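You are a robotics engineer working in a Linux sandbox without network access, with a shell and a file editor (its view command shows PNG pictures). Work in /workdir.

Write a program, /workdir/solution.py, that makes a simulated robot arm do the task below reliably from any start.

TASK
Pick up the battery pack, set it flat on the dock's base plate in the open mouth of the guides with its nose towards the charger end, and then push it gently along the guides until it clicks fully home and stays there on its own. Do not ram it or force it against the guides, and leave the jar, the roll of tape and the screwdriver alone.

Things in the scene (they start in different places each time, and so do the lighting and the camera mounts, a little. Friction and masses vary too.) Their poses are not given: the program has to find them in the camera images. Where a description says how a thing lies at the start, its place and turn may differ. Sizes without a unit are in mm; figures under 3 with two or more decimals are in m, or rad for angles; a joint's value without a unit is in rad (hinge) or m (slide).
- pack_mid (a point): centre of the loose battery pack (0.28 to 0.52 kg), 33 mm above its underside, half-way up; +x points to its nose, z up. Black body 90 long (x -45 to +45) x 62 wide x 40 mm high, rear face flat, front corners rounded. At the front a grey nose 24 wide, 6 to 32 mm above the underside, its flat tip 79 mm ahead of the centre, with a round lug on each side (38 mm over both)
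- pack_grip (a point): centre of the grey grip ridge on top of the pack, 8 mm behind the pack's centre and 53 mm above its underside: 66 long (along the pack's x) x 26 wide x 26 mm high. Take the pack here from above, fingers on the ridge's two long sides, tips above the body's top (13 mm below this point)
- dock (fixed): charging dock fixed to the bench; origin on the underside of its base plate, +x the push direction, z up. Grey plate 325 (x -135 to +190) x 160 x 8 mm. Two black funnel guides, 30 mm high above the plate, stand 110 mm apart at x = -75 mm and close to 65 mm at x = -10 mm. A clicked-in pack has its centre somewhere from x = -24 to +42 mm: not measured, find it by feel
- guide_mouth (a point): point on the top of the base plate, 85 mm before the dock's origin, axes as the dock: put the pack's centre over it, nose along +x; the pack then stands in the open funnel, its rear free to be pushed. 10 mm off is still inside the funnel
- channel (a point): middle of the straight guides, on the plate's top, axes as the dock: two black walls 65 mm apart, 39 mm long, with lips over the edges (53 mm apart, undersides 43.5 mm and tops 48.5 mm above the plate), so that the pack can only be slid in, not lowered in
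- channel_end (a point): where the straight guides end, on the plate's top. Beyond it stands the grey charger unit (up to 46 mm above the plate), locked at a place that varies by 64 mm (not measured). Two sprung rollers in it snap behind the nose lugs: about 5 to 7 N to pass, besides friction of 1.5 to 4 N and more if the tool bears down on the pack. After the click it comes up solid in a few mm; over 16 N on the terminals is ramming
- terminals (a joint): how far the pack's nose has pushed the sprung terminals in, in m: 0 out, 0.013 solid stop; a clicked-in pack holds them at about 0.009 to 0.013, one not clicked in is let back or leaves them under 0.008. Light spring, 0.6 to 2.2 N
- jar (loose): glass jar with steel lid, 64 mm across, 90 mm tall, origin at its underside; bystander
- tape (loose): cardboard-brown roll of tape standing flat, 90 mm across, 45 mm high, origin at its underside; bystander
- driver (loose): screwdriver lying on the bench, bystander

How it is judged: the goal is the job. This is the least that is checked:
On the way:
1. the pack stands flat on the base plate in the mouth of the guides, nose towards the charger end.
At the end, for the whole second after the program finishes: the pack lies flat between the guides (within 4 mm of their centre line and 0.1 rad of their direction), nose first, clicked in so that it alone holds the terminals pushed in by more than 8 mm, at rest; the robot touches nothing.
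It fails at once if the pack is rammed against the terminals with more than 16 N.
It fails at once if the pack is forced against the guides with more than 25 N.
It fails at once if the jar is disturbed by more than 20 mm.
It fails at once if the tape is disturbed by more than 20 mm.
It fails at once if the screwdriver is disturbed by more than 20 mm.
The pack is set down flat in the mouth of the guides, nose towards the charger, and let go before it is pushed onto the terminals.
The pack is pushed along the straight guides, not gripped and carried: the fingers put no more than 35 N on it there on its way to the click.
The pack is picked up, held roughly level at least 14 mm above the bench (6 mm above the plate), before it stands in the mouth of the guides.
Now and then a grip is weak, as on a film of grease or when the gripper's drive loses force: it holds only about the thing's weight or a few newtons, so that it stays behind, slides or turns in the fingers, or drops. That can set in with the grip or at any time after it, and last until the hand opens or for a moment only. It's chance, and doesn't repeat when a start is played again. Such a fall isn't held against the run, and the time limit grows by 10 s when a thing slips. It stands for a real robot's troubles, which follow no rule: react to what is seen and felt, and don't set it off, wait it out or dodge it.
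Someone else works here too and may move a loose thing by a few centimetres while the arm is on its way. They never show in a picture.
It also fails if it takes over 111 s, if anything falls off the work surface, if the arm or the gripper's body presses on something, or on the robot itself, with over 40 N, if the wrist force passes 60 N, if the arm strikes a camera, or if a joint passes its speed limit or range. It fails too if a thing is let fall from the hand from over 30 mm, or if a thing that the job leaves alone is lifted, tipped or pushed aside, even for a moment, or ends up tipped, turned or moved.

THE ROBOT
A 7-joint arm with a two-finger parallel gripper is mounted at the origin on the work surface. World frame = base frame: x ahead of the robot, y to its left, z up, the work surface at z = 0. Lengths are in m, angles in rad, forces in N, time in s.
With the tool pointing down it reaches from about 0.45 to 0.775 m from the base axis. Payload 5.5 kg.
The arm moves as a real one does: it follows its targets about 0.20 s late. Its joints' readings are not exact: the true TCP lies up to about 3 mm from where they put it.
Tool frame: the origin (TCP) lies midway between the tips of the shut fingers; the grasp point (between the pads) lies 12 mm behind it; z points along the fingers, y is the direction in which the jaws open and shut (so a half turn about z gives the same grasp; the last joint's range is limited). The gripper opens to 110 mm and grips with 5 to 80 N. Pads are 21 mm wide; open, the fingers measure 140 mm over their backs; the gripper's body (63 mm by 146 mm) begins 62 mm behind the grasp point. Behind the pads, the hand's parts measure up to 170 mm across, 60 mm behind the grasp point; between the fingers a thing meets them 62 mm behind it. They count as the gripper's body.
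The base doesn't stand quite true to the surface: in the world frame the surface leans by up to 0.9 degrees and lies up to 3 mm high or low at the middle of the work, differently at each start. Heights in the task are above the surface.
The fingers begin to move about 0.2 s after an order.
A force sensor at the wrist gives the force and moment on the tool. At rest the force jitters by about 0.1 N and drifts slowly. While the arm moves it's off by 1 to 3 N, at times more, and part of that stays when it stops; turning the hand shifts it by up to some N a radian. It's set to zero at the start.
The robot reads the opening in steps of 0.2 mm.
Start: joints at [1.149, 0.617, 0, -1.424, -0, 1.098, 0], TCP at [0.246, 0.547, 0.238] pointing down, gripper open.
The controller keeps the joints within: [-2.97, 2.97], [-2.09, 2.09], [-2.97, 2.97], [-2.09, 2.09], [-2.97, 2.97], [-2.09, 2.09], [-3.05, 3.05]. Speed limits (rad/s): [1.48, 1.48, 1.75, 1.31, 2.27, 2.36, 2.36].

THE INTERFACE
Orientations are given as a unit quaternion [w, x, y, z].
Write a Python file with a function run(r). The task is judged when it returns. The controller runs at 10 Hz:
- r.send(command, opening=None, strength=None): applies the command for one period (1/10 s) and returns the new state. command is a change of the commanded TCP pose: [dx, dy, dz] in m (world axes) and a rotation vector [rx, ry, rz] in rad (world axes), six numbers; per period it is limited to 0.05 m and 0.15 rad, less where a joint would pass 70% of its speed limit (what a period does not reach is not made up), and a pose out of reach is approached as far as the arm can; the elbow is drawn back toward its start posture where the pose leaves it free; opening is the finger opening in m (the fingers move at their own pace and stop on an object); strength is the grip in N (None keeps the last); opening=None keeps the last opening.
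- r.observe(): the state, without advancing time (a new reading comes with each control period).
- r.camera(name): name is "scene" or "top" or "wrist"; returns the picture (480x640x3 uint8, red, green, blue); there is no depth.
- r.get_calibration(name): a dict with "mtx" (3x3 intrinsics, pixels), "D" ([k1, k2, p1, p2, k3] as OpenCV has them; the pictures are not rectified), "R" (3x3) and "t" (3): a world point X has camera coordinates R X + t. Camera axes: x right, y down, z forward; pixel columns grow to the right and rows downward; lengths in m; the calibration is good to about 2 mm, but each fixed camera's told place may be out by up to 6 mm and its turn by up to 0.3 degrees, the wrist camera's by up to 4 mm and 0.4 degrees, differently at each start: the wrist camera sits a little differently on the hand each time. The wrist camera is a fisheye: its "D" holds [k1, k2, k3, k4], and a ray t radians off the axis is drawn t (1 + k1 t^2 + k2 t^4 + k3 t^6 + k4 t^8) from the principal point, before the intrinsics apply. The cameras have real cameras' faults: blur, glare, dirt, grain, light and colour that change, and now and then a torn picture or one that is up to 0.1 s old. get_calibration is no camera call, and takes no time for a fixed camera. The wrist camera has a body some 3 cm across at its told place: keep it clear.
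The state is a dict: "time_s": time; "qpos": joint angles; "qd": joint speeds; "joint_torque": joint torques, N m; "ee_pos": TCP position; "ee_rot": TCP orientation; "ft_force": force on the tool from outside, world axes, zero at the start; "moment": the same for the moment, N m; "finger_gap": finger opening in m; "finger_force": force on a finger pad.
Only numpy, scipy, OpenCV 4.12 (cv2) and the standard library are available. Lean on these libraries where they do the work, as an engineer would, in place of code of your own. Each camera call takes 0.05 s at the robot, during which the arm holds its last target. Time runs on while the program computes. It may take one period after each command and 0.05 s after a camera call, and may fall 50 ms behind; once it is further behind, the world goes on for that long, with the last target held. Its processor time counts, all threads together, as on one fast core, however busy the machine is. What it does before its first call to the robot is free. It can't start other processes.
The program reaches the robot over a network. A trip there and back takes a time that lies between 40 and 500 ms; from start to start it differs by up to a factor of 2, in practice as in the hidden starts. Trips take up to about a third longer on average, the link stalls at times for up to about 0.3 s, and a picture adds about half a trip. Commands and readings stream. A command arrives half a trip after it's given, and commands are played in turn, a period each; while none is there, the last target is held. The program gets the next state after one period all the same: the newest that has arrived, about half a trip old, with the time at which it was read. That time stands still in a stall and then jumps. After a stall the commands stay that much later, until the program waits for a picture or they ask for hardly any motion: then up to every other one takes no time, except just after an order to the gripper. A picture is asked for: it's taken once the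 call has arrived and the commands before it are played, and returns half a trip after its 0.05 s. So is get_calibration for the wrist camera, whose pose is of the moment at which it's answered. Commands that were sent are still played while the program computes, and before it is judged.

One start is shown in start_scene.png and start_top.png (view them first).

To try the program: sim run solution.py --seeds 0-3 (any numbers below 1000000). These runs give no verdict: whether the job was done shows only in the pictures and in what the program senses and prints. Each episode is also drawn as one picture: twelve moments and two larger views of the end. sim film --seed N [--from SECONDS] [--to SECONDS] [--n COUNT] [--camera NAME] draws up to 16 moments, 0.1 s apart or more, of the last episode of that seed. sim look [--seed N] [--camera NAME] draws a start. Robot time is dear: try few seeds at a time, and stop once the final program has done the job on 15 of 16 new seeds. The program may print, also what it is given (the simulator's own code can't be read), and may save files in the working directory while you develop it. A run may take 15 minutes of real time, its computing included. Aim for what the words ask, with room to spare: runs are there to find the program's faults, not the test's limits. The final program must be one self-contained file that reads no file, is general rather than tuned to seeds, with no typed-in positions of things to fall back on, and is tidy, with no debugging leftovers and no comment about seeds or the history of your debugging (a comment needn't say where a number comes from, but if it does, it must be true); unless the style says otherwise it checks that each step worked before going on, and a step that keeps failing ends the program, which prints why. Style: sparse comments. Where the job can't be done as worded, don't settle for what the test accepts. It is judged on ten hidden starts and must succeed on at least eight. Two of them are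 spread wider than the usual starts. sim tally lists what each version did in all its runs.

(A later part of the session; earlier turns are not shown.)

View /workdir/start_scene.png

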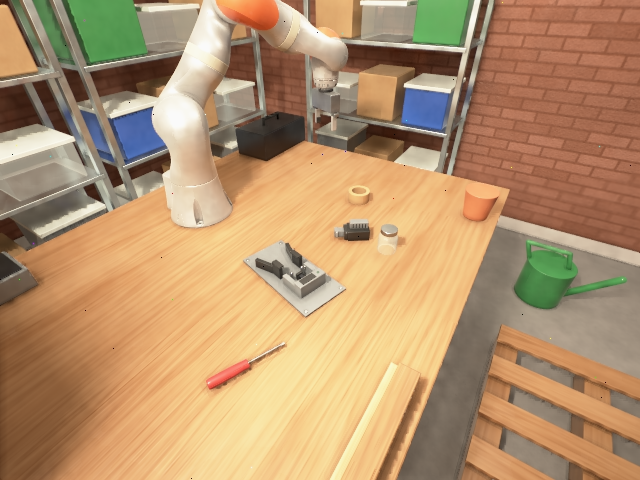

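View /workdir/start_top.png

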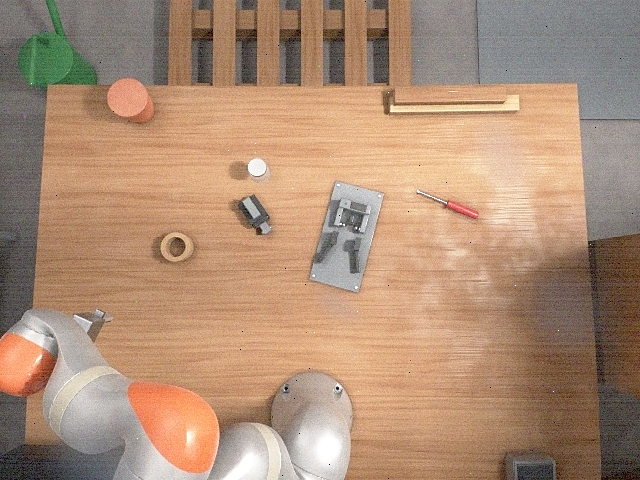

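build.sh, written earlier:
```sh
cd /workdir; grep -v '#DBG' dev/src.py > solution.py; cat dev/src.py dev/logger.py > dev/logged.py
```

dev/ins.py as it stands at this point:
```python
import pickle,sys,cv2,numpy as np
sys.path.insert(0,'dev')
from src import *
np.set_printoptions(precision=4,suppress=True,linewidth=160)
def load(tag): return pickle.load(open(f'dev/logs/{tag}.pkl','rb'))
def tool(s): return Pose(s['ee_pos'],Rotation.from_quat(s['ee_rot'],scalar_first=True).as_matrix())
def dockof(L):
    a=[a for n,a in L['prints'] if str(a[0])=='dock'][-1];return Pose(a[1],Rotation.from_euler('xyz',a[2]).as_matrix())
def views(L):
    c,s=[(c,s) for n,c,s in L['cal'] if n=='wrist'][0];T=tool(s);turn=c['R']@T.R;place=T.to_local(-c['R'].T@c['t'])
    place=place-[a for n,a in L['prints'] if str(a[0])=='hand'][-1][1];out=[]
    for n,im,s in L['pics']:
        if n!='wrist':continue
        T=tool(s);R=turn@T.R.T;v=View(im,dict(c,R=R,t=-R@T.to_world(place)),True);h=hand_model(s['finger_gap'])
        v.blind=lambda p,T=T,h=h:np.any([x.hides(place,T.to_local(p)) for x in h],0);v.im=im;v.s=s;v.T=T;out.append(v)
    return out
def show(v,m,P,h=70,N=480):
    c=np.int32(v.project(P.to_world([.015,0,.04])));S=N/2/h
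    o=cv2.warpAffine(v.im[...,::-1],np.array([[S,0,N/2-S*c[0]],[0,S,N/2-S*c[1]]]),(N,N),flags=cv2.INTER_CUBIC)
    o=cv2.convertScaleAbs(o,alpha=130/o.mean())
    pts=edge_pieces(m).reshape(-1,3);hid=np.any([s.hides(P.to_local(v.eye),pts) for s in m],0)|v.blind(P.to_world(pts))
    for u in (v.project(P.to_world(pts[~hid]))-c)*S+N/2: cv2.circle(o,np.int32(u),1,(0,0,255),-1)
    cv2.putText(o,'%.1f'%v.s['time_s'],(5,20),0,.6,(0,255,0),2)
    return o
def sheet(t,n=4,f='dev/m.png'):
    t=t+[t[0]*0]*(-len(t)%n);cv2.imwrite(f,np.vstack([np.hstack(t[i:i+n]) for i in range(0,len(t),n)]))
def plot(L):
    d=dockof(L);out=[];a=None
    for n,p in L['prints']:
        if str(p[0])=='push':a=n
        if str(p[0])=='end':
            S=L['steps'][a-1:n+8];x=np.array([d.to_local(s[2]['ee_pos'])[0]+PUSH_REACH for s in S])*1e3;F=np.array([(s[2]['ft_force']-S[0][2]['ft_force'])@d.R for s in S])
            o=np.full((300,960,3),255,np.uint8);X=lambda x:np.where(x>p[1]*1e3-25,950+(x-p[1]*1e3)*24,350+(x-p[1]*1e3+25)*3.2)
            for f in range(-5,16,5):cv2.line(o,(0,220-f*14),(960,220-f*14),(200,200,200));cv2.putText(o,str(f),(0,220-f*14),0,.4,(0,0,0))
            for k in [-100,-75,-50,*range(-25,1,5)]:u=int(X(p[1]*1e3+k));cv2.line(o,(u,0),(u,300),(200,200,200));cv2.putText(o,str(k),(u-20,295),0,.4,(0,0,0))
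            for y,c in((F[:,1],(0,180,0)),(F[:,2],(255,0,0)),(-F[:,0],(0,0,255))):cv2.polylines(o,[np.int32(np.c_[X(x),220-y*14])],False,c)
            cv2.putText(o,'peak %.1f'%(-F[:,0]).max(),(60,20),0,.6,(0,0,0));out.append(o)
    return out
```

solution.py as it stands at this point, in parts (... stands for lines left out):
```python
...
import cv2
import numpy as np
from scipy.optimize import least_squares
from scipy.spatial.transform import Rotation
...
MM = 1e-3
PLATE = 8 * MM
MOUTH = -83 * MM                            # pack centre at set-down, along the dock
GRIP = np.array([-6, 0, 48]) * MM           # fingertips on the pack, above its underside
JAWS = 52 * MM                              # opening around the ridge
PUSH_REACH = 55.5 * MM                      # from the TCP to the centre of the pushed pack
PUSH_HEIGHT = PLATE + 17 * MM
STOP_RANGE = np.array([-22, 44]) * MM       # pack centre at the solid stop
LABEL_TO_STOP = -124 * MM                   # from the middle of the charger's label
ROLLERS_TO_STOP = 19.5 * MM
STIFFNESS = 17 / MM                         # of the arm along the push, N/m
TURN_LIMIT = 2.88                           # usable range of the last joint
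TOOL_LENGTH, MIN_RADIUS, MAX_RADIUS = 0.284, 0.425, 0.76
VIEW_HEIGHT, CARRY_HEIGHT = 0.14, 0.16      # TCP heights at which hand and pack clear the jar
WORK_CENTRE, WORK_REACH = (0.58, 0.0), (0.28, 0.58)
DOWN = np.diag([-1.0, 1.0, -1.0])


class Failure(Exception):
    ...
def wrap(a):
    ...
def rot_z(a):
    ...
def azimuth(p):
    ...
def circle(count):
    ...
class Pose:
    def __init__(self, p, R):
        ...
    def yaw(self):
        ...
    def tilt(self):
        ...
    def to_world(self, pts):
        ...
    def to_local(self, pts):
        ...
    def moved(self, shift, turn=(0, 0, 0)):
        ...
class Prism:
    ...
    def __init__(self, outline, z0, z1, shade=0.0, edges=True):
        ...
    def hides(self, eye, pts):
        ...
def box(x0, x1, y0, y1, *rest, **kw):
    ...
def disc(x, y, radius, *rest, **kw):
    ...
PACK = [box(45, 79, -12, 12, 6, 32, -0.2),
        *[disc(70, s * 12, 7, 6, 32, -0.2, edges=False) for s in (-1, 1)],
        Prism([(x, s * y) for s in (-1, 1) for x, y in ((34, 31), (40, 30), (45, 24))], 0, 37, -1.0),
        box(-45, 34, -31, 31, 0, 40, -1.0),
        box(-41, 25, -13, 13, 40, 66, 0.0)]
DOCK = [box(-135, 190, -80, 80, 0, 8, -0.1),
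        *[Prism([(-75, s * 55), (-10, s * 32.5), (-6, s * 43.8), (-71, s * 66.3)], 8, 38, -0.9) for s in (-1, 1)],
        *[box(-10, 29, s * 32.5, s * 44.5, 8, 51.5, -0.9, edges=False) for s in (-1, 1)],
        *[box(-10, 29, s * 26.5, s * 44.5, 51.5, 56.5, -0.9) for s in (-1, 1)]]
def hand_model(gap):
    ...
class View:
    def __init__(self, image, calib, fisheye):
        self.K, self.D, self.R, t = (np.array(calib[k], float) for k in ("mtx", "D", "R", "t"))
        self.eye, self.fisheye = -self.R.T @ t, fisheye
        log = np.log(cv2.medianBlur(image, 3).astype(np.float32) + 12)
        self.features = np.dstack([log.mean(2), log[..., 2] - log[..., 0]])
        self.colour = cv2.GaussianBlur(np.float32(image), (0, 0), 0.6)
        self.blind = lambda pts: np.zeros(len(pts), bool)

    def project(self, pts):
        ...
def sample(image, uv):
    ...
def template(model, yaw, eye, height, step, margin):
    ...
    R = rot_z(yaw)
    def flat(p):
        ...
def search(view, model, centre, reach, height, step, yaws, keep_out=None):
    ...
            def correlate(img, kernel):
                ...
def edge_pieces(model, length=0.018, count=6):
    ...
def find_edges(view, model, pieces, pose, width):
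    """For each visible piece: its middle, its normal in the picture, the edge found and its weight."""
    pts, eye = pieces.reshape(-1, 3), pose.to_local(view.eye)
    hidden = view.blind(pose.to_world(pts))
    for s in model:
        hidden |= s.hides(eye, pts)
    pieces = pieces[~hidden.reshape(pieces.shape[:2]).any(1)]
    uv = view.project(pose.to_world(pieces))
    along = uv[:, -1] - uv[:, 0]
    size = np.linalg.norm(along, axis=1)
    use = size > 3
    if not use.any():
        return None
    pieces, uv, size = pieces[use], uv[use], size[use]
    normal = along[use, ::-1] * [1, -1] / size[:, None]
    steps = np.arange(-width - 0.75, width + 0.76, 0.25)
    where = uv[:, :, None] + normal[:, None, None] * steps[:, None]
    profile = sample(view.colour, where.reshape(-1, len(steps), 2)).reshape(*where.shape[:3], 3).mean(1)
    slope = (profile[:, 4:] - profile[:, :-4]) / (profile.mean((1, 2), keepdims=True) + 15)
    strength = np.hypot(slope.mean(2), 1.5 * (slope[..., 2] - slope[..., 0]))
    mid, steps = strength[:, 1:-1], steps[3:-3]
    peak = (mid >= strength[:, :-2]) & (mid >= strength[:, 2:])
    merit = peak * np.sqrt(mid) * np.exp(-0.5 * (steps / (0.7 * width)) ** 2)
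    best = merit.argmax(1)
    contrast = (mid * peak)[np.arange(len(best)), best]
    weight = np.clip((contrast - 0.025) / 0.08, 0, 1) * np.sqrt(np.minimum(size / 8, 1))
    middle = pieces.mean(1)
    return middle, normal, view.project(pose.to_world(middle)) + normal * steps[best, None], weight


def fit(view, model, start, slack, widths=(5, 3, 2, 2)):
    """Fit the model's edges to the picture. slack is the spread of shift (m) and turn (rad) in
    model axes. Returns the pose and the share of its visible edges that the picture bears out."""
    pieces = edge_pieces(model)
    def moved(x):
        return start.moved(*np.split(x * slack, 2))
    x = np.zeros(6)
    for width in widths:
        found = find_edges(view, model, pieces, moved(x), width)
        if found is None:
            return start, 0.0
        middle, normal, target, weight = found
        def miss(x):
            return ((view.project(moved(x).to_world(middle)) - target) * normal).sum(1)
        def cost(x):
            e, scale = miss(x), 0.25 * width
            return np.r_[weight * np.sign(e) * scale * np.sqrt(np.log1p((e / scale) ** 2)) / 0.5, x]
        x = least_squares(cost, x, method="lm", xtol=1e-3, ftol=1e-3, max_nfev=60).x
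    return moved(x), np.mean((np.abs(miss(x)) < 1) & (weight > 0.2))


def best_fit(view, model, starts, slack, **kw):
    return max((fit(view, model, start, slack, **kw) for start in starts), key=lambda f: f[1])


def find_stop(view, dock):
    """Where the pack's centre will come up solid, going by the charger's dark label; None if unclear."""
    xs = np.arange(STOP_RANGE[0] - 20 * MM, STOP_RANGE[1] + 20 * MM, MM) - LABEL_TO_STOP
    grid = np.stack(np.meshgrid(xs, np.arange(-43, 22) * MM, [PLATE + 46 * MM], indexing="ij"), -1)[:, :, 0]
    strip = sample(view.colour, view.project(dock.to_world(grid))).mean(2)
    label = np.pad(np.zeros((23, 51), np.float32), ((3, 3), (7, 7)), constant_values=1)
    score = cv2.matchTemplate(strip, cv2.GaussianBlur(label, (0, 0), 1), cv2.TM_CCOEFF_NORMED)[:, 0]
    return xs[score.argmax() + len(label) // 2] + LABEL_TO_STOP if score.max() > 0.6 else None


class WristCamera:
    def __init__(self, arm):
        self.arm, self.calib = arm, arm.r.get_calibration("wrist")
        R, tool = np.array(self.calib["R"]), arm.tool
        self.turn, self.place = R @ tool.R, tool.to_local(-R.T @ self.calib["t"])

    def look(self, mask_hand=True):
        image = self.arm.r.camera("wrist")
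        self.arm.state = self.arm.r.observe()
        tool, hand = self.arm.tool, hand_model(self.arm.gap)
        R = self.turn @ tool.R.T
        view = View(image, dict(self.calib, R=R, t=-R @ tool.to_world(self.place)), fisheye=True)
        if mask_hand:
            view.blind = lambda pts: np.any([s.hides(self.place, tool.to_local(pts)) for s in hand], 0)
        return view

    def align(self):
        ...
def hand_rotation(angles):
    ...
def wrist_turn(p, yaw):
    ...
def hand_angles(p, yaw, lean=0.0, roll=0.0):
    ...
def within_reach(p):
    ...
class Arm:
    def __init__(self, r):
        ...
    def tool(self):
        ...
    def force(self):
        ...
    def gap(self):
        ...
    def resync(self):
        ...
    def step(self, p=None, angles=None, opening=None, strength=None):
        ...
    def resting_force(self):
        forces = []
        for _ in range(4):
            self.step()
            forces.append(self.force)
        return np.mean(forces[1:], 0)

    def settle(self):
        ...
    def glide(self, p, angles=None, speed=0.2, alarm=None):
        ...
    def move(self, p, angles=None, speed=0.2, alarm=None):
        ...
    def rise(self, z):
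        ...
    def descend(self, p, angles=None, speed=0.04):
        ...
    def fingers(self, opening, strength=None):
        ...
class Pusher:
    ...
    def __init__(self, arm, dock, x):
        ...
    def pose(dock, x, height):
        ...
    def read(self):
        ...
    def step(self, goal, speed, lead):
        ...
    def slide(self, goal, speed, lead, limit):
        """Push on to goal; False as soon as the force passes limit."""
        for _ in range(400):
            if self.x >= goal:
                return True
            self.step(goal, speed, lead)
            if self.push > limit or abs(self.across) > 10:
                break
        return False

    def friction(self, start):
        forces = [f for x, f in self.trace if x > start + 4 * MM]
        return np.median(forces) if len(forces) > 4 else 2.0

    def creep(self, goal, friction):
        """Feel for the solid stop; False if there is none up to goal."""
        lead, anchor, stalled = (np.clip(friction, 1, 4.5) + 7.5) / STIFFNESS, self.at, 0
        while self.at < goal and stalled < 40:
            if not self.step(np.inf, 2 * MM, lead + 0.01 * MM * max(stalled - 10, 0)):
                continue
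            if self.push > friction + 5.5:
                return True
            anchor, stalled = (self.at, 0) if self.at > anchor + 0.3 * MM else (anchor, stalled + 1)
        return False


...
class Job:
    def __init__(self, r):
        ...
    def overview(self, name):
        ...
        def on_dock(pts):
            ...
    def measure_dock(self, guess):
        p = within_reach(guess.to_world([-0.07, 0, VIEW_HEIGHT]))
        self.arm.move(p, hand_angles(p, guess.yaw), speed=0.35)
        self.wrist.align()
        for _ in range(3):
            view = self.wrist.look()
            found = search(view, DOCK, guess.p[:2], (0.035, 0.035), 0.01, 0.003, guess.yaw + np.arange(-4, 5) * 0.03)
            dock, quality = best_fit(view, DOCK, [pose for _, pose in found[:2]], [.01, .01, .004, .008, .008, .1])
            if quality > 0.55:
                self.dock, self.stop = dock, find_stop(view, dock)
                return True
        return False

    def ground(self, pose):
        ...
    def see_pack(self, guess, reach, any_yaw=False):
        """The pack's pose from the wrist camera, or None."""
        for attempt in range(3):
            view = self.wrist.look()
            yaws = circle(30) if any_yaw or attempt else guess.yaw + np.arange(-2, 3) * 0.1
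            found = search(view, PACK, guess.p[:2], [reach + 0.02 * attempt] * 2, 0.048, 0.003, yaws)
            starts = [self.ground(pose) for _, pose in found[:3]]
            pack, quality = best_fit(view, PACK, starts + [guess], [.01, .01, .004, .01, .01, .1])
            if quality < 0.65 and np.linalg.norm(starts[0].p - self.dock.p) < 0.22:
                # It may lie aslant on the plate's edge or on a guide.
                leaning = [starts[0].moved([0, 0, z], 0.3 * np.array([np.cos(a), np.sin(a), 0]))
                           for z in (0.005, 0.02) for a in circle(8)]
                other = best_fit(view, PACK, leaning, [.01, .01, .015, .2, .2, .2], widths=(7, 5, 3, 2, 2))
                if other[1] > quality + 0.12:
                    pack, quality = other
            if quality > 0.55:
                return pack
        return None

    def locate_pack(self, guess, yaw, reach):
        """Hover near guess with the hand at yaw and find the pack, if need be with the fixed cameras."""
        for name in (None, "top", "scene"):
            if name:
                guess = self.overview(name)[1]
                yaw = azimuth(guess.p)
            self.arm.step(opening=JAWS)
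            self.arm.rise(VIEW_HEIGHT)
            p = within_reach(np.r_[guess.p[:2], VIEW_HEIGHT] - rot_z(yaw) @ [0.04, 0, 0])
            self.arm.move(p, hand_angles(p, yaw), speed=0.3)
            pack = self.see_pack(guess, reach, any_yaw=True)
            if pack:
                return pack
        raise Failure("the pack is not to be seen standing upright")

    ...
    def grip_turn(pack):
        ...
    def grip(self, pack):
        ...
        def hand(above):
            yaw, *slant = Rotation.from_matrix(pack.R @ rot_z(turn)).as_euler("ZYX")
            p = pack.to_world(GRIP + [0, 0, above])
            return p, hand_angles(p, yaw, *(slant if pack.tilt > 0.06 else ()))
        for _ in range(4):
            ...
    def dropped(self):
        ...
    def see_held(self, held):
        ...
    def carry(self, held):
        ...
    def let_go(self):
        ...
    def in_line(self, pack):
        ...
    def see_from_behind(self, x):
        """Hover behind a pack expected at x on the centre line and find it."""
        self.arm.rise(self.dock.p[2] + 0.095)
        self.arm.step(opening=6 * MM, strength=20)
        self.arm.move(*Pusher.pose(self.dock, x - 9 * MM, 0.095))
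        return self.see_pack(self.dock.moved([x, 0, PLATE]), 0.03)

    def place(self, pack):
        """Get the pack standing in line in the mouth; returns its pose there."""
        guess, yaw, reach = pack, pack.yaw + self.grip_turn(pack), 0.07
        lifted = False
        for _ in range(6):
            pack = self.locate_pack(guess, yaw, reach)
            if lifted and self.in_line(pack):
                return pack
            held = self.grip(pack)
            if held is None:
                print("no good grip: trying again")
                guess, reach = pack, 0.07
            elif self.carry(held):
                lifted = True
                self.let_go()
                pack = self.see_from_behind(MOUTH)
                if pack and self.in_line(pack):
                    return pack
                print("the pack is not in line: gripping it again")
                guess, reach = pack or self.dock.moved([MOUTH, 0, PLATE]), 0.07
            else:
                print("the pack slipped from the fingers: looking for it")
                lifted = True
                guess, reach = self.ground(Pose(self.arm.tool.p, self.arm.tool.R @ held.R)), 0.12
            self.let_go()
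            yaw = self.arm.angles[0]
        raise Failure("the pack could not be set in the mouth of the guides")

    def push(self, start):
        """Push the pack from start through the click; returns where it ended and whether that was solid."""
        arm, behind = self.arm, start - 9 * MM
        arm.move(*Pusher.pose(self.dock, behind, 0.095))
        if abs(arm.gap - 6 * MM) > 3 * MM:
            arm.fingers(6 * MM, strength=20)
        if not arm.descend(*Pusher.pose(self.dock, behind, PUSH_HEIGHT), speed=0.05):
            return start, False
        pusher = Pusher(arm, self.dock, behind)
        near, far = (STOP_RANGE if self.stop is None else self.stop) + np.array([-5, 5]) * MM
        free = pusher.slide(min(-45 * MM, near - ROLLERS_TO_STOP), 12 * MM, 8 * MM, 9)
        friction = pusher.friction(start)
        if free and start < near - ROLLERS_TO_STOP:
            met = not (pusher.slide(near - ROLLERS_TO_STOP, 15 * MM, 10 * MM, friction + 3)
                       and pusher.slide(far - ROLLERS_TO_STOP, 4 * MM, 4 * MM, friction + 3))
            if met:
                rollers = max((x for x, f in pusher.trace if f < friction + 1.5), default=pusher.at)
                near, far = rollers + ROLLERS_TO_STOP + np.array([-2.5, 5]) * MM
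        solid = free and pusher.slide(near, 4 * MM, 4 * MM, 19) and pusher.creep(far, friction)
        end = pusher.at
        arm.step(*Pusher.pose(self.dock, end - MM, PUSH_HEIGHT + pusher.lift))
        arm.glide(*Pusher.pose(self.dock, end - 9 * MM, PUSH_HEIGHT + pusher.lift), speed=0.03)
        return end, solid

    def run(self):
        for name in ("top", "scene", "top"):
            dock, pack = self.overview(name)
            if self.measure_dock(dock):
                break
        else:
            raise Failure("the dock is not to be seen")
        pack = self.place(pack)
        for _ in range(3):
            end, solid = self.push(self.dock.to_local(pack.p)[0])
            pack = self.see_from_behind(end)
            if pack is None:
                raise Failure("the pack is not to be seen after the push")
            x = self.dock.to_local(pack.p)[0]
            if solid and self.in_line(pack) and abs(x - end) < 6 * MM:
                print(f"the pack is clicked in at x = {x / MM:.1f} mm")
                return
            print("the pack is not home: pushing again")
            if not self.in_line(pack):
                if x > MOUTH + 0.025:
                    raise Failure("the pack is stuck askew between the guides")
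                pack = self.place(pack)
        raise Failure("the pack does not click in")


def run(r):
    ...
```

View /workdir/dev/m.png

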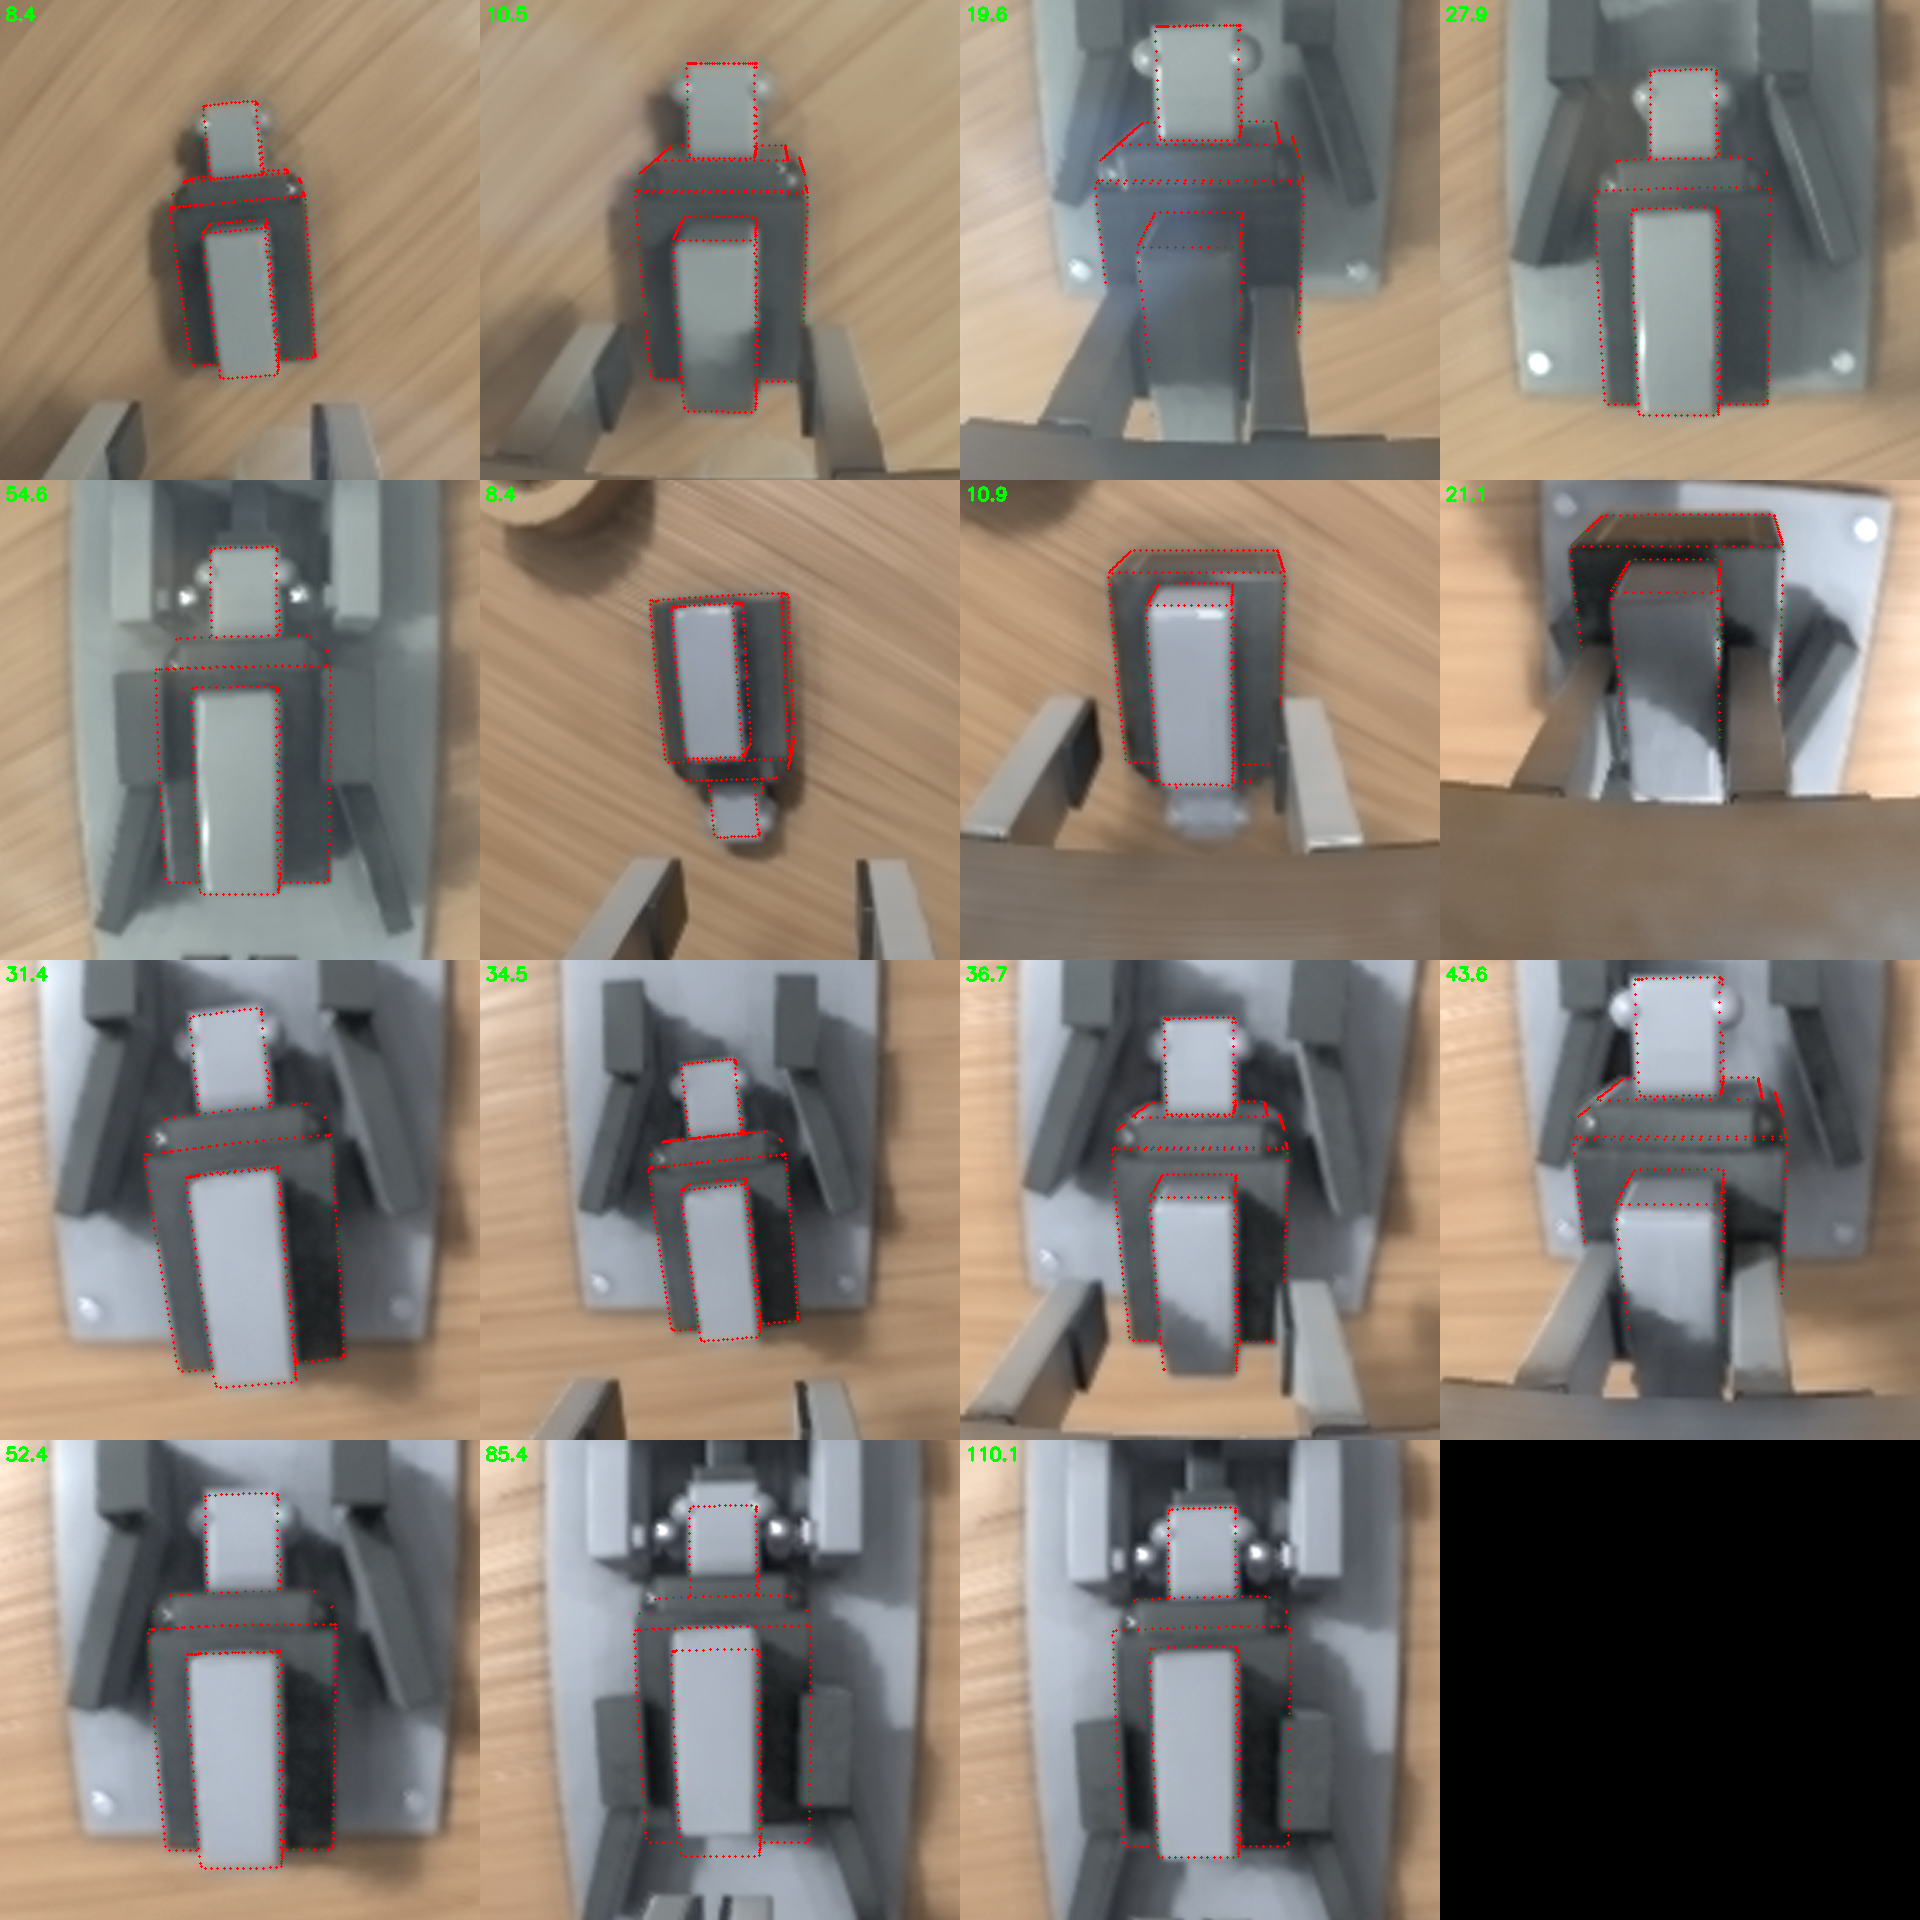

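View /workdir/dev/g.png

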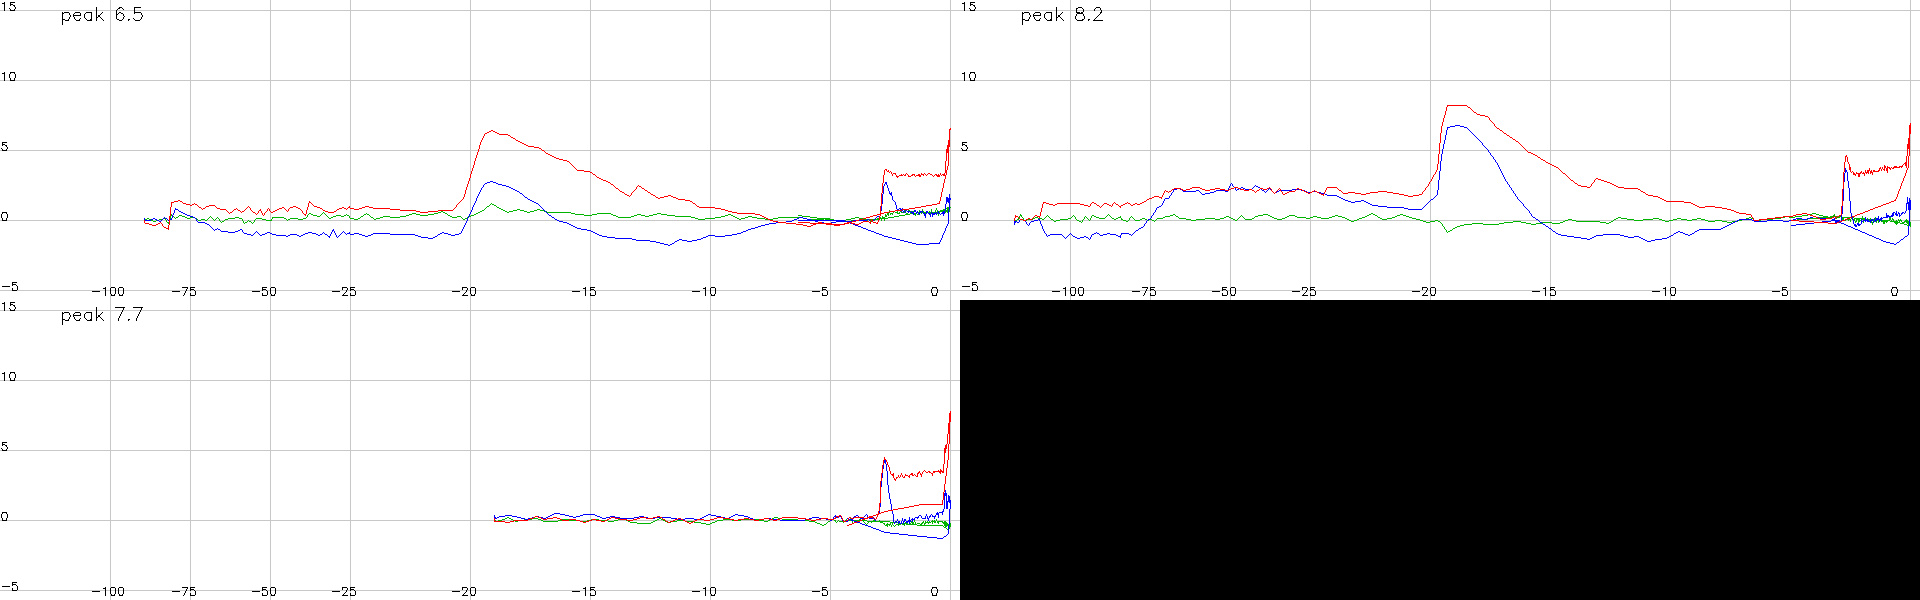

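```bash
cd /workdir; cat > dev/ed.py <<'E'
def edit(*pairs):
    s=open('/workdir/dev/src.py').read()
    for a,b in pairs:
        assert s.count(a)==1,(s.count(a),a); s=s.replace(a,b)
    open('/workdir/dev/src.py','w').write(s)
E
cd dev; python3 - <<'E'
from ed import edit
edit(('''"""For each visible piece: its middle, its normal in the picture, the edge found and its weight."""''','''"""For each visible piece: the piece, its normal in the picture, the edge found and its weight."""'''),
('''    middle = pieces.mean(1)
    return middle, normal, view.project(pose.to_world(middle)) + normal * steps[best, None], weight''','''    return pieces, normal, view.project(pose.to_world(pieces.mean(1))) + normal * steps[best, None], weight'''),
('''        middle, normal, target, weight = found
''','''        seen, normal, target, weight = found
        middle = seen.mean(1)
'''),
('''    return moved(x), np.mean((np.abs(miss(x)) < 1) & (weight > 0.2))''','''    # Lengthwise and crosswise edges both have to agree, or the model may have slid along one kind.
    good = (np.abs(miss(x)) < 1) & (weight > 0.2)
    crosswise = np.abs(seen[:, -1] - seen[:, 0]).argmax(1) == 1
    shares = [good[kind].sum() / max(kind.sum(), 1) for kind in (crosswise, ~crosswise)]
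    return moved(x), np.sqrt(np.prod(shares))'''),
('''    def look(self, mask_hand=True):''','''    def look(self, dock=None, mask_hand=True):
        """A view in which what lies behind the hand, or behind the guides of dock, counts as hidden."""'''),
('''        if mask_hand:
            view.blind = lambda pts: np.any([s.hides(self.place, tool.to_local(pts)) for s in hand], 0)
''','''        view.screens = [(tool, s) for s in hand if mask_hand] + [(dock, s) for s in DOCK[1:] if dock]
'''),
('''        self.blind = lambda pts: np.zeros(len(pts), bool)
''','''        self.screens = []
'''),
('''    pts, eye = pieces.reshape(-1, 3), pose.to_local(view.eye)
    hidden = view.blind(pose.to_world(pts))
    for s in model:
        hidden |= s.hides(eye, pts)
''','''    pts = pose.to_world(pieces.reshape(-1, 3))
    hidden = np.any([s.hides(frame.to_local(view.eye), frame.to_local(pts))
                     for frame, s in view.screens + [(pose, s) for s in model]], 0)
'''),
('''            view = self.wrist.look()
            yaws''','''            view = self.wrist.look(self.dock)
            yaws'''),
('TURN_LIMIT = 2.88 ','TURN_LIMIT = 2.96 '),
('''            if self.push > limit or abs(self.across) > 10:
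                break''','''            if min((f for _, f in self.trace[-2:]), default=0) > limit or abs(self.across) > 10:
                break'''),
('''        forces = [f for x, f in self.trace if x > start + 4 * MM]
        return np.median(forces) if len(forces) > 4 else 2.0''','''        forces = [f for x, f in self.trace if x > start + 4 * MM][-20:]
        return np.median(forces) if len(forces) > 4 else 1.5'''),
('(np.clip(friction, 1, 4.5) + 7.5) / STIFFNESS','(np.clip(friction, 1, 4.5) + 9.5) / STIFFNESS'),
('friction + 5.5:','friction + 5:'),
('''            if met:
''','''            friction = pusher.friction(start)
            if met:
'''),
('np.array([-2.5, 5]) * MM','np.array([-1.3, 5]) * MM'),
)
s=open('ins.py').read()
s=s.replace("v.blind=lambda p,T=T,h=h:np.any([x.hides(place,T.to_local(p)) for x in h],0);","v.screens=[(T,x) for x in h]+[(dockof(L),x) for x in DOCK[1:]];v.blind=lambda p,v=v:np.any([x.hides(f.to_local(v.eye),f.to_local(p)) for f,x in v.screens],0);")
open('ins.py','w').write(s)
E
cd ..; cat > dev/t6.py <<'E'
from ins import *
for tag in sys.argv[1:]:
    L=load(tag);V=views(L);d=dockof(L)
    pk=[a for n,a in L['prints'] if str(a[0]) in('pack','held')]
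    v=V[1];s=v.screens;v.screens=s[:5];print('dock',fit(v,DOCK,d,[.01,.01,.004,.008,.008,.1])[1],'flipped',fit(v,DOCK,d.moved([.055,0,0],[0,0,np.pi]),[.01,.01,.004,.008,.008,.1])[1])
    v=V[0];v.screens=[];print('hand',[round(fit(v,hand_model(v.s['finger_gap']),v.T.moved([x,y,0]),[.003,.003,.003,.002,.002,.004])[1],2) for x,y in((0,0),(.008,0),(0,.008))])
    for v,a in zip(V[2:],pk):
        if a[0]=='held': continue
        P=Pose(a[1],rot_z(a[2]));o=[]
        for sh,t in(((0,0,0),0),((.01,0,0),0),((-.01,0,0),0),((.02,0,0),0),((0,.01,0),0),((0,0,0),np.pi),((-.016,0,0),np.pi),((0,0,0),.3)):
            Q,q=fit(v,PACK,P.moved(sh,[0,0,t]),[.01,.01,.004,.01,.01,.1]);o.append('%.2f(%2.0f,%.1f)'%(q,np.linalg.norm(Q.p-P.p)*1e3,abs(wrap(Q.yaw-P.yaw))))
        print('%5.1f'%v.s['time_s'],*o)
E
python3 dev/t6.py 80706 80713
```

```text
dock 0.8089245789064481 flipped 0.7290803696468169
hand [np.float64(0.88), np.float64(0.88), np.float64(0.39)]
  8.4 0.77( 0,0.0) 0.44(11,0.0) 0.28(12,0.0) 0.37(21,0.0) 0.32(12,0.0) 0.47( 2,3.1) 0.48(17,3.1) 0.74( 1,0.0)
 10.5 0.70( 1,0.0) 0.50(12,0.0) 0.28(11,0.0) 0.30(21,0.0) 0.32(10,0.0) 0.42( 2,3.1) 0.47(18,3.1) 0.64( 0,0.0)
 27.9 0.75( 0,0.0) 0.34(12,0.0) 0.46( 8,0.0) 0.22(21,0.0) 0.28( 9,0.0) 0.44( 2,3.1) 0.59(18,3.1) 0.75( 0,0.0)
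 54.6 0.78( 1,0.0) 0.32(13,0.0) 0.49( 9,0.0) 0.30(23,0.0) 0.32(11,0.0) 0.43( 1,3.1) 0.38(18,3.1) 0.34( 2,0.4)
dock 0.7895420339517227 flipped 0.6563301233138936
hand [np.float64(0.9), np.float64(0.44), np.float64(0.46)]
  8.4 0.83( 1,0.0) 0.61( 4,0.0) 0.37(10,0.0) 0.31(21,0.0) 0.51( 9,0.0) 0.42( 4,3.1) 0.67(12,3.1) 0.87( 1,0.0)
 10.9 0.96( 1,0.0) 0.60( 9,0.0) 0.64( 8,0.0) 0.60(17,0.0) 0.52(16,0.0) 0.47( 2,3.1) 0.58(19,3.1) 0.96( 1,0.0)
 31.4 0.60( 1,0.0) 0.53(12,0.0) 0.44(10,0.0) 0.32(18,0.0) 0.25(10,0.1) 0.35( 1,3.1) 0.52(17,3.1) 0.27( 4,0.3)
 34.5 0.83( 0,0.0) 0.68(11,0.0) 0.56(12,0.0) 0.44(21,0.0) 0.35(10,0.1) 0.45( 1,3.1) 0.50(17,3.1) 0.83( 0,0.0)
 36.7 0.70( 0,0.0) 0.49(12,0.0) 0.28(11,0.0) 0.45(21,0.0) 0.35( 9,0.1) 0.51( 2,3.1) 0.46(18,3.1) 0.36( 2,0.1)
 52.4 0.69( 0,0.0) 0.54(11,0.0) 0.56(10,0.0) 0.22(18,0.0) 0.31(10,0.0) 0.37( 1,3.1) 0.60(16,3.1) 0.28( 1,0.4)
 85.4 0.50( 1,0.0) 0.80( 8,0.0) 0.33(12,0.0) 0.43(19,0.0) 0.33(10,0.0) 0.49( 4,3.1) 0.46( 9,3.1) 0.26( 2,0.4)
110.1 0.76( 1,0.0) 0.43(11,0.0) 0.50( 8,0.0) 0.63(18,0.0) 0.38(10,0.0) 0.47( 2,3.1) 0.46(17,3.1) 0.32( 4,0.3)
```

```bash
cd /workdir/dev; python3 - <<'E'
from ed import edit
s=open('src.py').read()
a=s.index('    def place(self, pack):');b=s.index('    def push(self, start)')
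edit((s[a:b],'''    def place(self, pack):
        """Get the pack standing in line in the mouth; returns its pose there."""
        for _ in range(6):
            held = self.grip(pack)
            if held is None:
                print("no good grip: trying again")
                guess = pack
            elif self.carry(held):
                self.let_go()
                pack = self.see_from_behind(MOUTH)
                if pack and self.in_line(pack):
                    return pack
                print("the pack is not in line: gripping it again")
                if pack:
                    continue
                guess = self.dock.moved([MOUTH, 0, PLATE])
            else:
                print("the pack slipped from the fingers: looking for it")
                guess = self.ground(Pose(self.arm.tool.p, self.arm.tool.R @ held.R))
            self.let_go()
            pack = self.locate_pack(guess, self.arm.angles[0], 0.11)
            if self.in_line(pack):
                return pack
        raise Failure("the pack could not be set in the mouth of the guides")

'''),
('''        pack = self.place(pack)
        for _ in range(3):''','''        pack = self.place(self.locate_pack(pack, pack.yaw + self.grip_turn(pack), 0.07))
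        for _ in range(3):'''),
('''        for _ in range(4):
            arm.move(*hand''','''        arm.step(opening=JAWS)
        for _ in range(4):
            arm.move(*hand'''),
('''            found = search(view, DOCK, guess.p[:2], (0.035, 0.035), 0.01, 0.003, guess.yaw + np.arange(-4, 5) * 0.03)
            dock, quality = best_fit(view, DOCK, [pose for _, pose in found[:2]], [.01, .01, .004, .008, .008, .1])
''','''            found = [f for way in (guess, guess.moved([0.055, 0, 0], [0, 0, np.pi]))
                     for f in search(view, DOCK, way.p[:2], (0.035, 0.035), 0.01, 0.004,
                                     way.yaw + np.arange(-3, 4) * 0.04)[:2]]
            dock, quality = best_match(view, DOCK, found, [.01, .01, .004, .008, .008, .1])
'''),
('quality, found[0][0], guess.p)  #DBG\n            if quality > 0.55:\n                self.dock','quality, found[0][0], found[2][0], guess.p)  #DBG\n            if quality > 0.55:\n                self.dock'),
('''def find_stop(''','''def best_match(view, model, found, slack):
    """Fit each (score, pose) of a search and go by template and edges together."""
    fits = [(score, *fit(view, model, pose, slack)) for score, pose in found]
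    return max(fits, key=lambda f: f[0] + f[2])[1:]


def find_stop('''),
('''            starts = [self.ground(pose) for _, pose in found[:3]]
            pack, quality = best_fit(view, PACK, starts + [guess], [.01, .01, .004, .01, .01, .1])
            if quality < 0.65 and np.linalg.norm(starts[0].p - self.dock.p) < 0.22:
''','''            score, best = found[0][0], self.ground(found[0][1])
            opposite = [f for f in found if abs(wrap(f[1].yaw - best.yaw)) > 2]
            starts = [(s, self.ground(pose)) for s, pose in found[1:3] + opposite[:1]]
            starts += [(score, best.moved([x * MM, 0, 0])) for x in (0, -7, 7)]
            if abs(wrap(guess.yaw - best.yaw)) < 0.5:
                starts.append((score, guess))
            pack, quality = best_match(view, PACK, starts, [.01, .01, .004, .01, .01, .1])
            if quality < 0.6 and np.linalg.norm(best.p - self.dock.p) < 0.22:
'''),
('leaning = [starts[0].moved(','leaning = [best.moved('),
('''            if quality > 0.55:
                return pack''','''            if quality > 0.52:
                return pack'''),
)
E
sh build.sh; cd ..; sim run dev/logged.py --seeds 4-9
```

```text
seed 4: ran (49.56 s, 1.96 s of it while the program computed)
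  peaks (forces smoothed over 0.04 s; joint_speed as a share of its limit): {'wrist_N': 14.1, 'joint_speed': 0.35}
  printed:
    4.5 hand [ 0.0011 -0.0003  0.0011] 0.8897565210026093
    5.0 dock [ 0.5911 -0.0254 -0.0005] [ 0.0039  0.0037 -0.3945] 0.6136964857512031 0.5829881 0.45797527 [ 0.587 -0.021  0.   ]
    5.0 label 0.90672076
    7.9 pack [ 0.5404  0.3694 -0.0018] 0.399 0.003 0.7882045595643561 0.8032983 [0.535 0.37  0.   ]
    9.9 pack [ 0.5401  0.3686 -0.0005] 0.412 0.003 0.8143450710459553 0.68215513 [ 0.5404  0.3694 -0.0018]
    12.3 grip 0.025911999999999998 39.89809334278107 [ 0.5931  0.9768  0.0122 -1.3171 -0.0135  0.8478  0.1972]
    18.4 held [-0.0001  0.      0.0005] 0.01225614394590871 0.8404589169827007
    20.6 lower [0.    0.    0.004]
    22.3 down [-0.0001  0.     -0.0001] 7.071473801875089 [ 0.0308  0.7416 -0.0185 -1.8015  0.0222  0.5991  0.3933]
    25.3 pack [0.5156 0.0068 0.0068] -0.4 0.004 0.8119979429411502 0.3401562 [0.5145 0.0064 0.0078]
    28.3 push -0.08207601276397476 0.03700000000000009 [ 0.1047  0.7301 -0.0281 -1.9888 -0.0117  0.3785  0.4894] [-0.3945 -0.05    0.    ]
    37.8 rollers 0.015365898469184833 0.9328923063454378
    45.7 end 0.03508130068355022 6.163448021493363 0.0006077937484933321 0.0002269925545024282 True
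    48.2 pack [ 0.6226 -0.0374  0.0064] -0.404 0.01 0.8965746783431672 0.22772479 [ 0.6235 -0.039   0.0074]
    48.2 the pack is clicked in at x = 33.6 mm
    log 80715
seed 5: ran (47.52 s, 2.43 s of it while the program computed)
  peaks (forces smoothed over 0.04 s; joint_speed as a share of its limit): {'wrist_N': 10.99, 'joint_speed': 0.39}
  printed:
    5.1 hand [-0.0011 -0.0012  0.0004] 0.9128709291752769
    5.6 dock [ 0.6241 -0.1607 -0.0023] [-0.005   0.0009 -0.2643] 0.8348471099367218 0.6121093 0.48190156 [ 0.622 -0.161  0.   ]
    5.6 label 0.91457814
    8.4 pack [ 0.5532  0.1779 -0.0029] 0.42 0.005 0.8626168002698209 0.7310607 [0.555 0.18  0.   ]
    10.4 pack [ 0.5532  0.178  -0.0021] 0.424 0.008 0.9733285267845752 0.653802 [ 0.5532  0.1779 -0.0029]
    12.8 grip 0.025911999999999998 39.98800992965698 [ 0.301   0.8567  0.0125 -1.5853 -0.0147  0.6996 -0.1033]
    19.0 held [0.001  0.0003 0.0016] 0.02239541943666048 0.5619514869490163
    21.2 lower [0.     0.     0.0037]
    24.2 down [ 0.     -0.     -0.0043] 4.56445588008045 [-0.2429  0.82   -0.0094 -1.6515  0.011   0.67    0.0065]
    27.2 pack [ 0.5447 -0.1384  0.0028] -0.262 0.009 0.8691918692063942 0.30975786 [ 0.544  -0.139   0.0058]
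    30.0 push -0.08250842947387114 -0.017999999999999974 [-0.2459  0.7789 -0.0023 -1.8727  0.0019  0.44    0.0152] [-0.2643 -0.05    0.    ]
    36.0 rollers -0.037720606214488826 1.2443948756903098
    43.8 end -0.01798133340044667 6.307858394319574 0.0006161524084357523 0.0003370385096968817 True
    46.2 pack [ 0.6053 -0.1541  0.0043] -0.274 0.008 0.9128709291752769 0.30485994 [ 0.6067 -0.156   0.0057]
    46.2 the pack is clicked in at x = -19.9 mm
    log 80710
seed 6: ran (66.51 s, 3.76 s of it while the program computed)
  peaks (forces smoothed over 0.04 s; joint_speed as a share of its limit): {'wrist_N': 12.75, 'joint_speed': 0.38}
  printed:
    5.5 hand [ 0.0014 -0.0013 -0.0043] 0.8320502943378437
    6.1 dock [ 0.6146 -0.1428 -0.0005] [ 0.0045  0.005  -0.2198] 0.7304449216400807 0.49187905 0.45274353 [ 0.615 -0.147  0.   ]
    6.1 label 0.92978144
    10.5 pack [0.4388 0.2733 0.0014] 2.963 0.001 0.6786365036054021 0.63412786 [0.44 0.27 0.  ]
    13.0 pack [ 0.4413  0.2726 -0.0021] 2.956 0.005 0.7263590039349705 0.66530085 [0.4388 0.2733 0.0014]
    15.8 grip 0.025911999999999998 39.99464571475983 [ 0.4892  0.7791  0.0756 -1.7554 -0.0927  0.6106 -2.3371]
    23.4 held [ 0.0009 -0.0001  0.0029] 0.008342014261979292 0.3244428422615251
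    24.3 held [ 0.0021 -0.0001  0.0026] 0.0044374844916293095 0.34412360080584264
    26.0 lower [0.    0.    0.029]
    36.9 down [-0.0001  0.      0.0008] 3.172578347497128 [-0.2283  0.7869 -0.0025 -1.6962  0.0029  0.6587 -0.0126]
    40.8 pack [ 0.5352 -0.1244  0.0067] -0.22 0.007 0.5883484054145521 0.21711232 [ 0.5336 -0.1248  0.0079]
    44.2 push -0.08148172181237914 0.024000000000000077 [-0.2315  0.7593  0.0001 -1.9105  0.0013  0.4218 -0.0128] [-0.2198 -0.05    0.    ]
    53.5 rollers 0.003613883876851562 0.9155277986466399
    62.4 end 0.023532911920287995 5.922996832079678 0.0005995843579224003 0.00025217537242149093 True
    65.1 pack [ 0.6358 -0.1477  0.0075] -0.22 0.004 0.8213423005076352 0.18369955 [ 0.6376 -0.148   0.0073]
    65.1 the pack is clicked in at x = 21.7 mm
    log 80713
seed 7: ran (17.13 s, 1.64 s of it while the program computed)
  peaks (forces smoothed over 0.04 s; joint_speed as a share of its limit): {'wrist_N': 3.08, 'joint_speed': 0.44}
  printed:
    4.7 hand [ 0.0018  0.0008 -0.0027] 0.9405399431259602
    5.2 dock [ 0.5564 -0.0281 -0.0024] [ 0.0125 -0.0042 -0.3089] 0.7024393586862705 0.6343533 0.4441973 [ 0.559 -0.035  0.   ]
    5.2 label 0.7999081
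    9.7 pack [ 0.5177  0.1644 -0.0009] -3.067 0.004 0.6513389472789296 0.71198857 [0.52  0.165 0.   ]
    12.0 pack [0.5177 0.1654 0.0015] -3.065 0.011 0.7108186533109109 0.6282418 [ 0.5177  0.1644 -0.0009]
    14.4 grip 0.025911999999999998 39.99776244163513 [ 0.2328  0.8165  0.1032 -1.6707 -0.1226  0.6607 -2.8173]
    15.2 the pack slipped from the fingers: looking for it
    15.6 stopped: the fingers do not open
    log 80707
seed 8: ran (48.13 s, 1.93 s of it while the program computed)
  peaks (forces smoothed over 0.04 s; joint_speed as a share of its limit): {'wrist_N': 11.21, 'joint_speed': 0.36}; upsets: ['pack was moved 16 mm at 6.3 s']
  printed:
    4.8 hand [ 0.0025  0.0011 -0.0024] 0.9607689228305228
    5.3 dock [ 0.67    0.0537 -0.0021] [-0.0021  0.0082  0.0206] 0.7771075240248958 0.6225364 0.48540366 [0.671 0.056 0.   ]
    5.3 label 0.8597384
    8.2 pack [ 0.4688  0.1827 -0.0029] 1.24 0.006 0.7650387447289548 0.77589154 [0.46 0.17 0.  ]
    10.4 pack [ 0.4672  0.1835 -0.0026] 1.212 0.011 0.770551750371122 0.6813627 [ 0.4688  0.1827 -0.0029]
    13.2 grip 0.025911999999999998 39.69413459300995 [ 0.3403  0.7484  0.0309 -1.8345 -0.0397  0.5593 -0.815 ]
    19.0 held [ 0.0007  0.0002 -0.0001] 0.013465861622139103 0.6867716715169504
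    21.1 lower [0.     0.     0.0052]
    23.8 down [-0.      0.0001 -0.0017] 6.319125368952932 [ 0.0996  0.8572 -0.015  -1.556   0.0171  0.7286  0.0563]
    26.9 pack [0.5882 0.0523 0.0044] 0.018 0.005 0.8516306272526402 0.35201037 [0.5871 0.0521 0.0066]
    30.1 push -0.0818748865023976 -0.014999999999999972 [ 0.1025  0.8114 -0.005  -1.7846 -0.0007  0.4958  0.0792] [ 0.0206 -0.05    0.    ]
    36.3 rollers -0.03508344861914179 1.3618735131943214
    44.1 end -0.015324140086223285 6.4672942888008675 0.0006238021910886932 0.0005336537955459717 True
    46.7 pack [0.6523 0.0538 0.0054] 0.028 0.004 0.8451542547285166 0.19377205 [0.6547 0.0535 0.006 ]
    46.7 the pack is clicked in at x = -17.7 mm
    log 80702
seed 9: ran (50.8 s, 3.13 s of it while the program computed)
  peaks (forces smoothed over 0.04 s; joint_speed as a share of its limit): {'wrist_N': 12.48, 'joint_speed': 0.38}; upsets: ['pack was moved 22 mm at 3.0 s']
  printed:
    4.8 hand [ 0.0014 -0.0018 -0.0025] 0.8770580193070292
    5.3 dock [ 0.5557 -0.0497 -0.0009] [-0.0043  0.0157  0.0224] 0.8387271329003274 0.60989463 0.46974897 [ 0.559 -0.049  0.   ]
    5.3 label 0.96847284
    8.4 pack [ 0.4117  0.2933 -0.0036] 0.444 0.002 0.8919031019775805 0.720962 [0.435 0.31  0.   ]
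    10.4 pack [ 0.4111  0.2932 -0.0041] 0.45 0.003 0.8857851797221404 0.6596065 [ 0.4117  0.2933 -0.0036]
    13.1 grip 0.025911999999999998 39.996036887168884 [ 0.617   0.7518  0.0057 -1.831  -0.0073  0.5588  0.1777]
    19.4 held [ 0.0004  0.0002 -0.0002] 0.008002968179260985 0.5619514869490163
    21.5 lower [0.     0.     0.0055]
    24.8 down [-0.0001  0.0001 -0.0033] 9.69274991164719 [-0.092   0.6956 -0.0218 -1.9189  0.0279  0.5277 -0.1552]
    27.8 pack [ 0.4741 -0.0509  0.0054] 0.023 0.009 0.7264831572567789 0.31831387 [ 0.4728 -0.0515  0.0084]
    30.8 push -0.08164456154448936 -0.020999999999999977 [-0.1117  0.7063 -0.0147 -2.0445  0.0084  0.4319 -0.1531] [0.0224 0.0415 0.    ]
    36.3 rollers -0.04163168959157012 1.9585310430242522
    46.1 end -0.021693604958293915 7.025911020921661 0.0007628178756889162 0.0005607580423107242 True
    49.4 pack [ 0.5325 -0.0493  0.0067] 0.022 0.006 0.5838742081211422 0.23773472 [ 0.5341 -0.0501  0.0075]
    49.4 the pack is clicked in at x = -23.3 mm
    log 80723
seed 4 drawn, picture: /workdir/pics/film_10_4.png
seed 5 drawn, picture: /workdir/pics/film_10_5.png
seed 6 drawn, picture: /workdir/pics/film_10_6.png
seed 7 drawn, picture: /workdir/pics/film_10_7.png
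seed 8 drawn, picture: /workdir/pics/film_10_8.png
seed 9 drawn, picture: /workdir/pics/film_10_9.png
6 run
```

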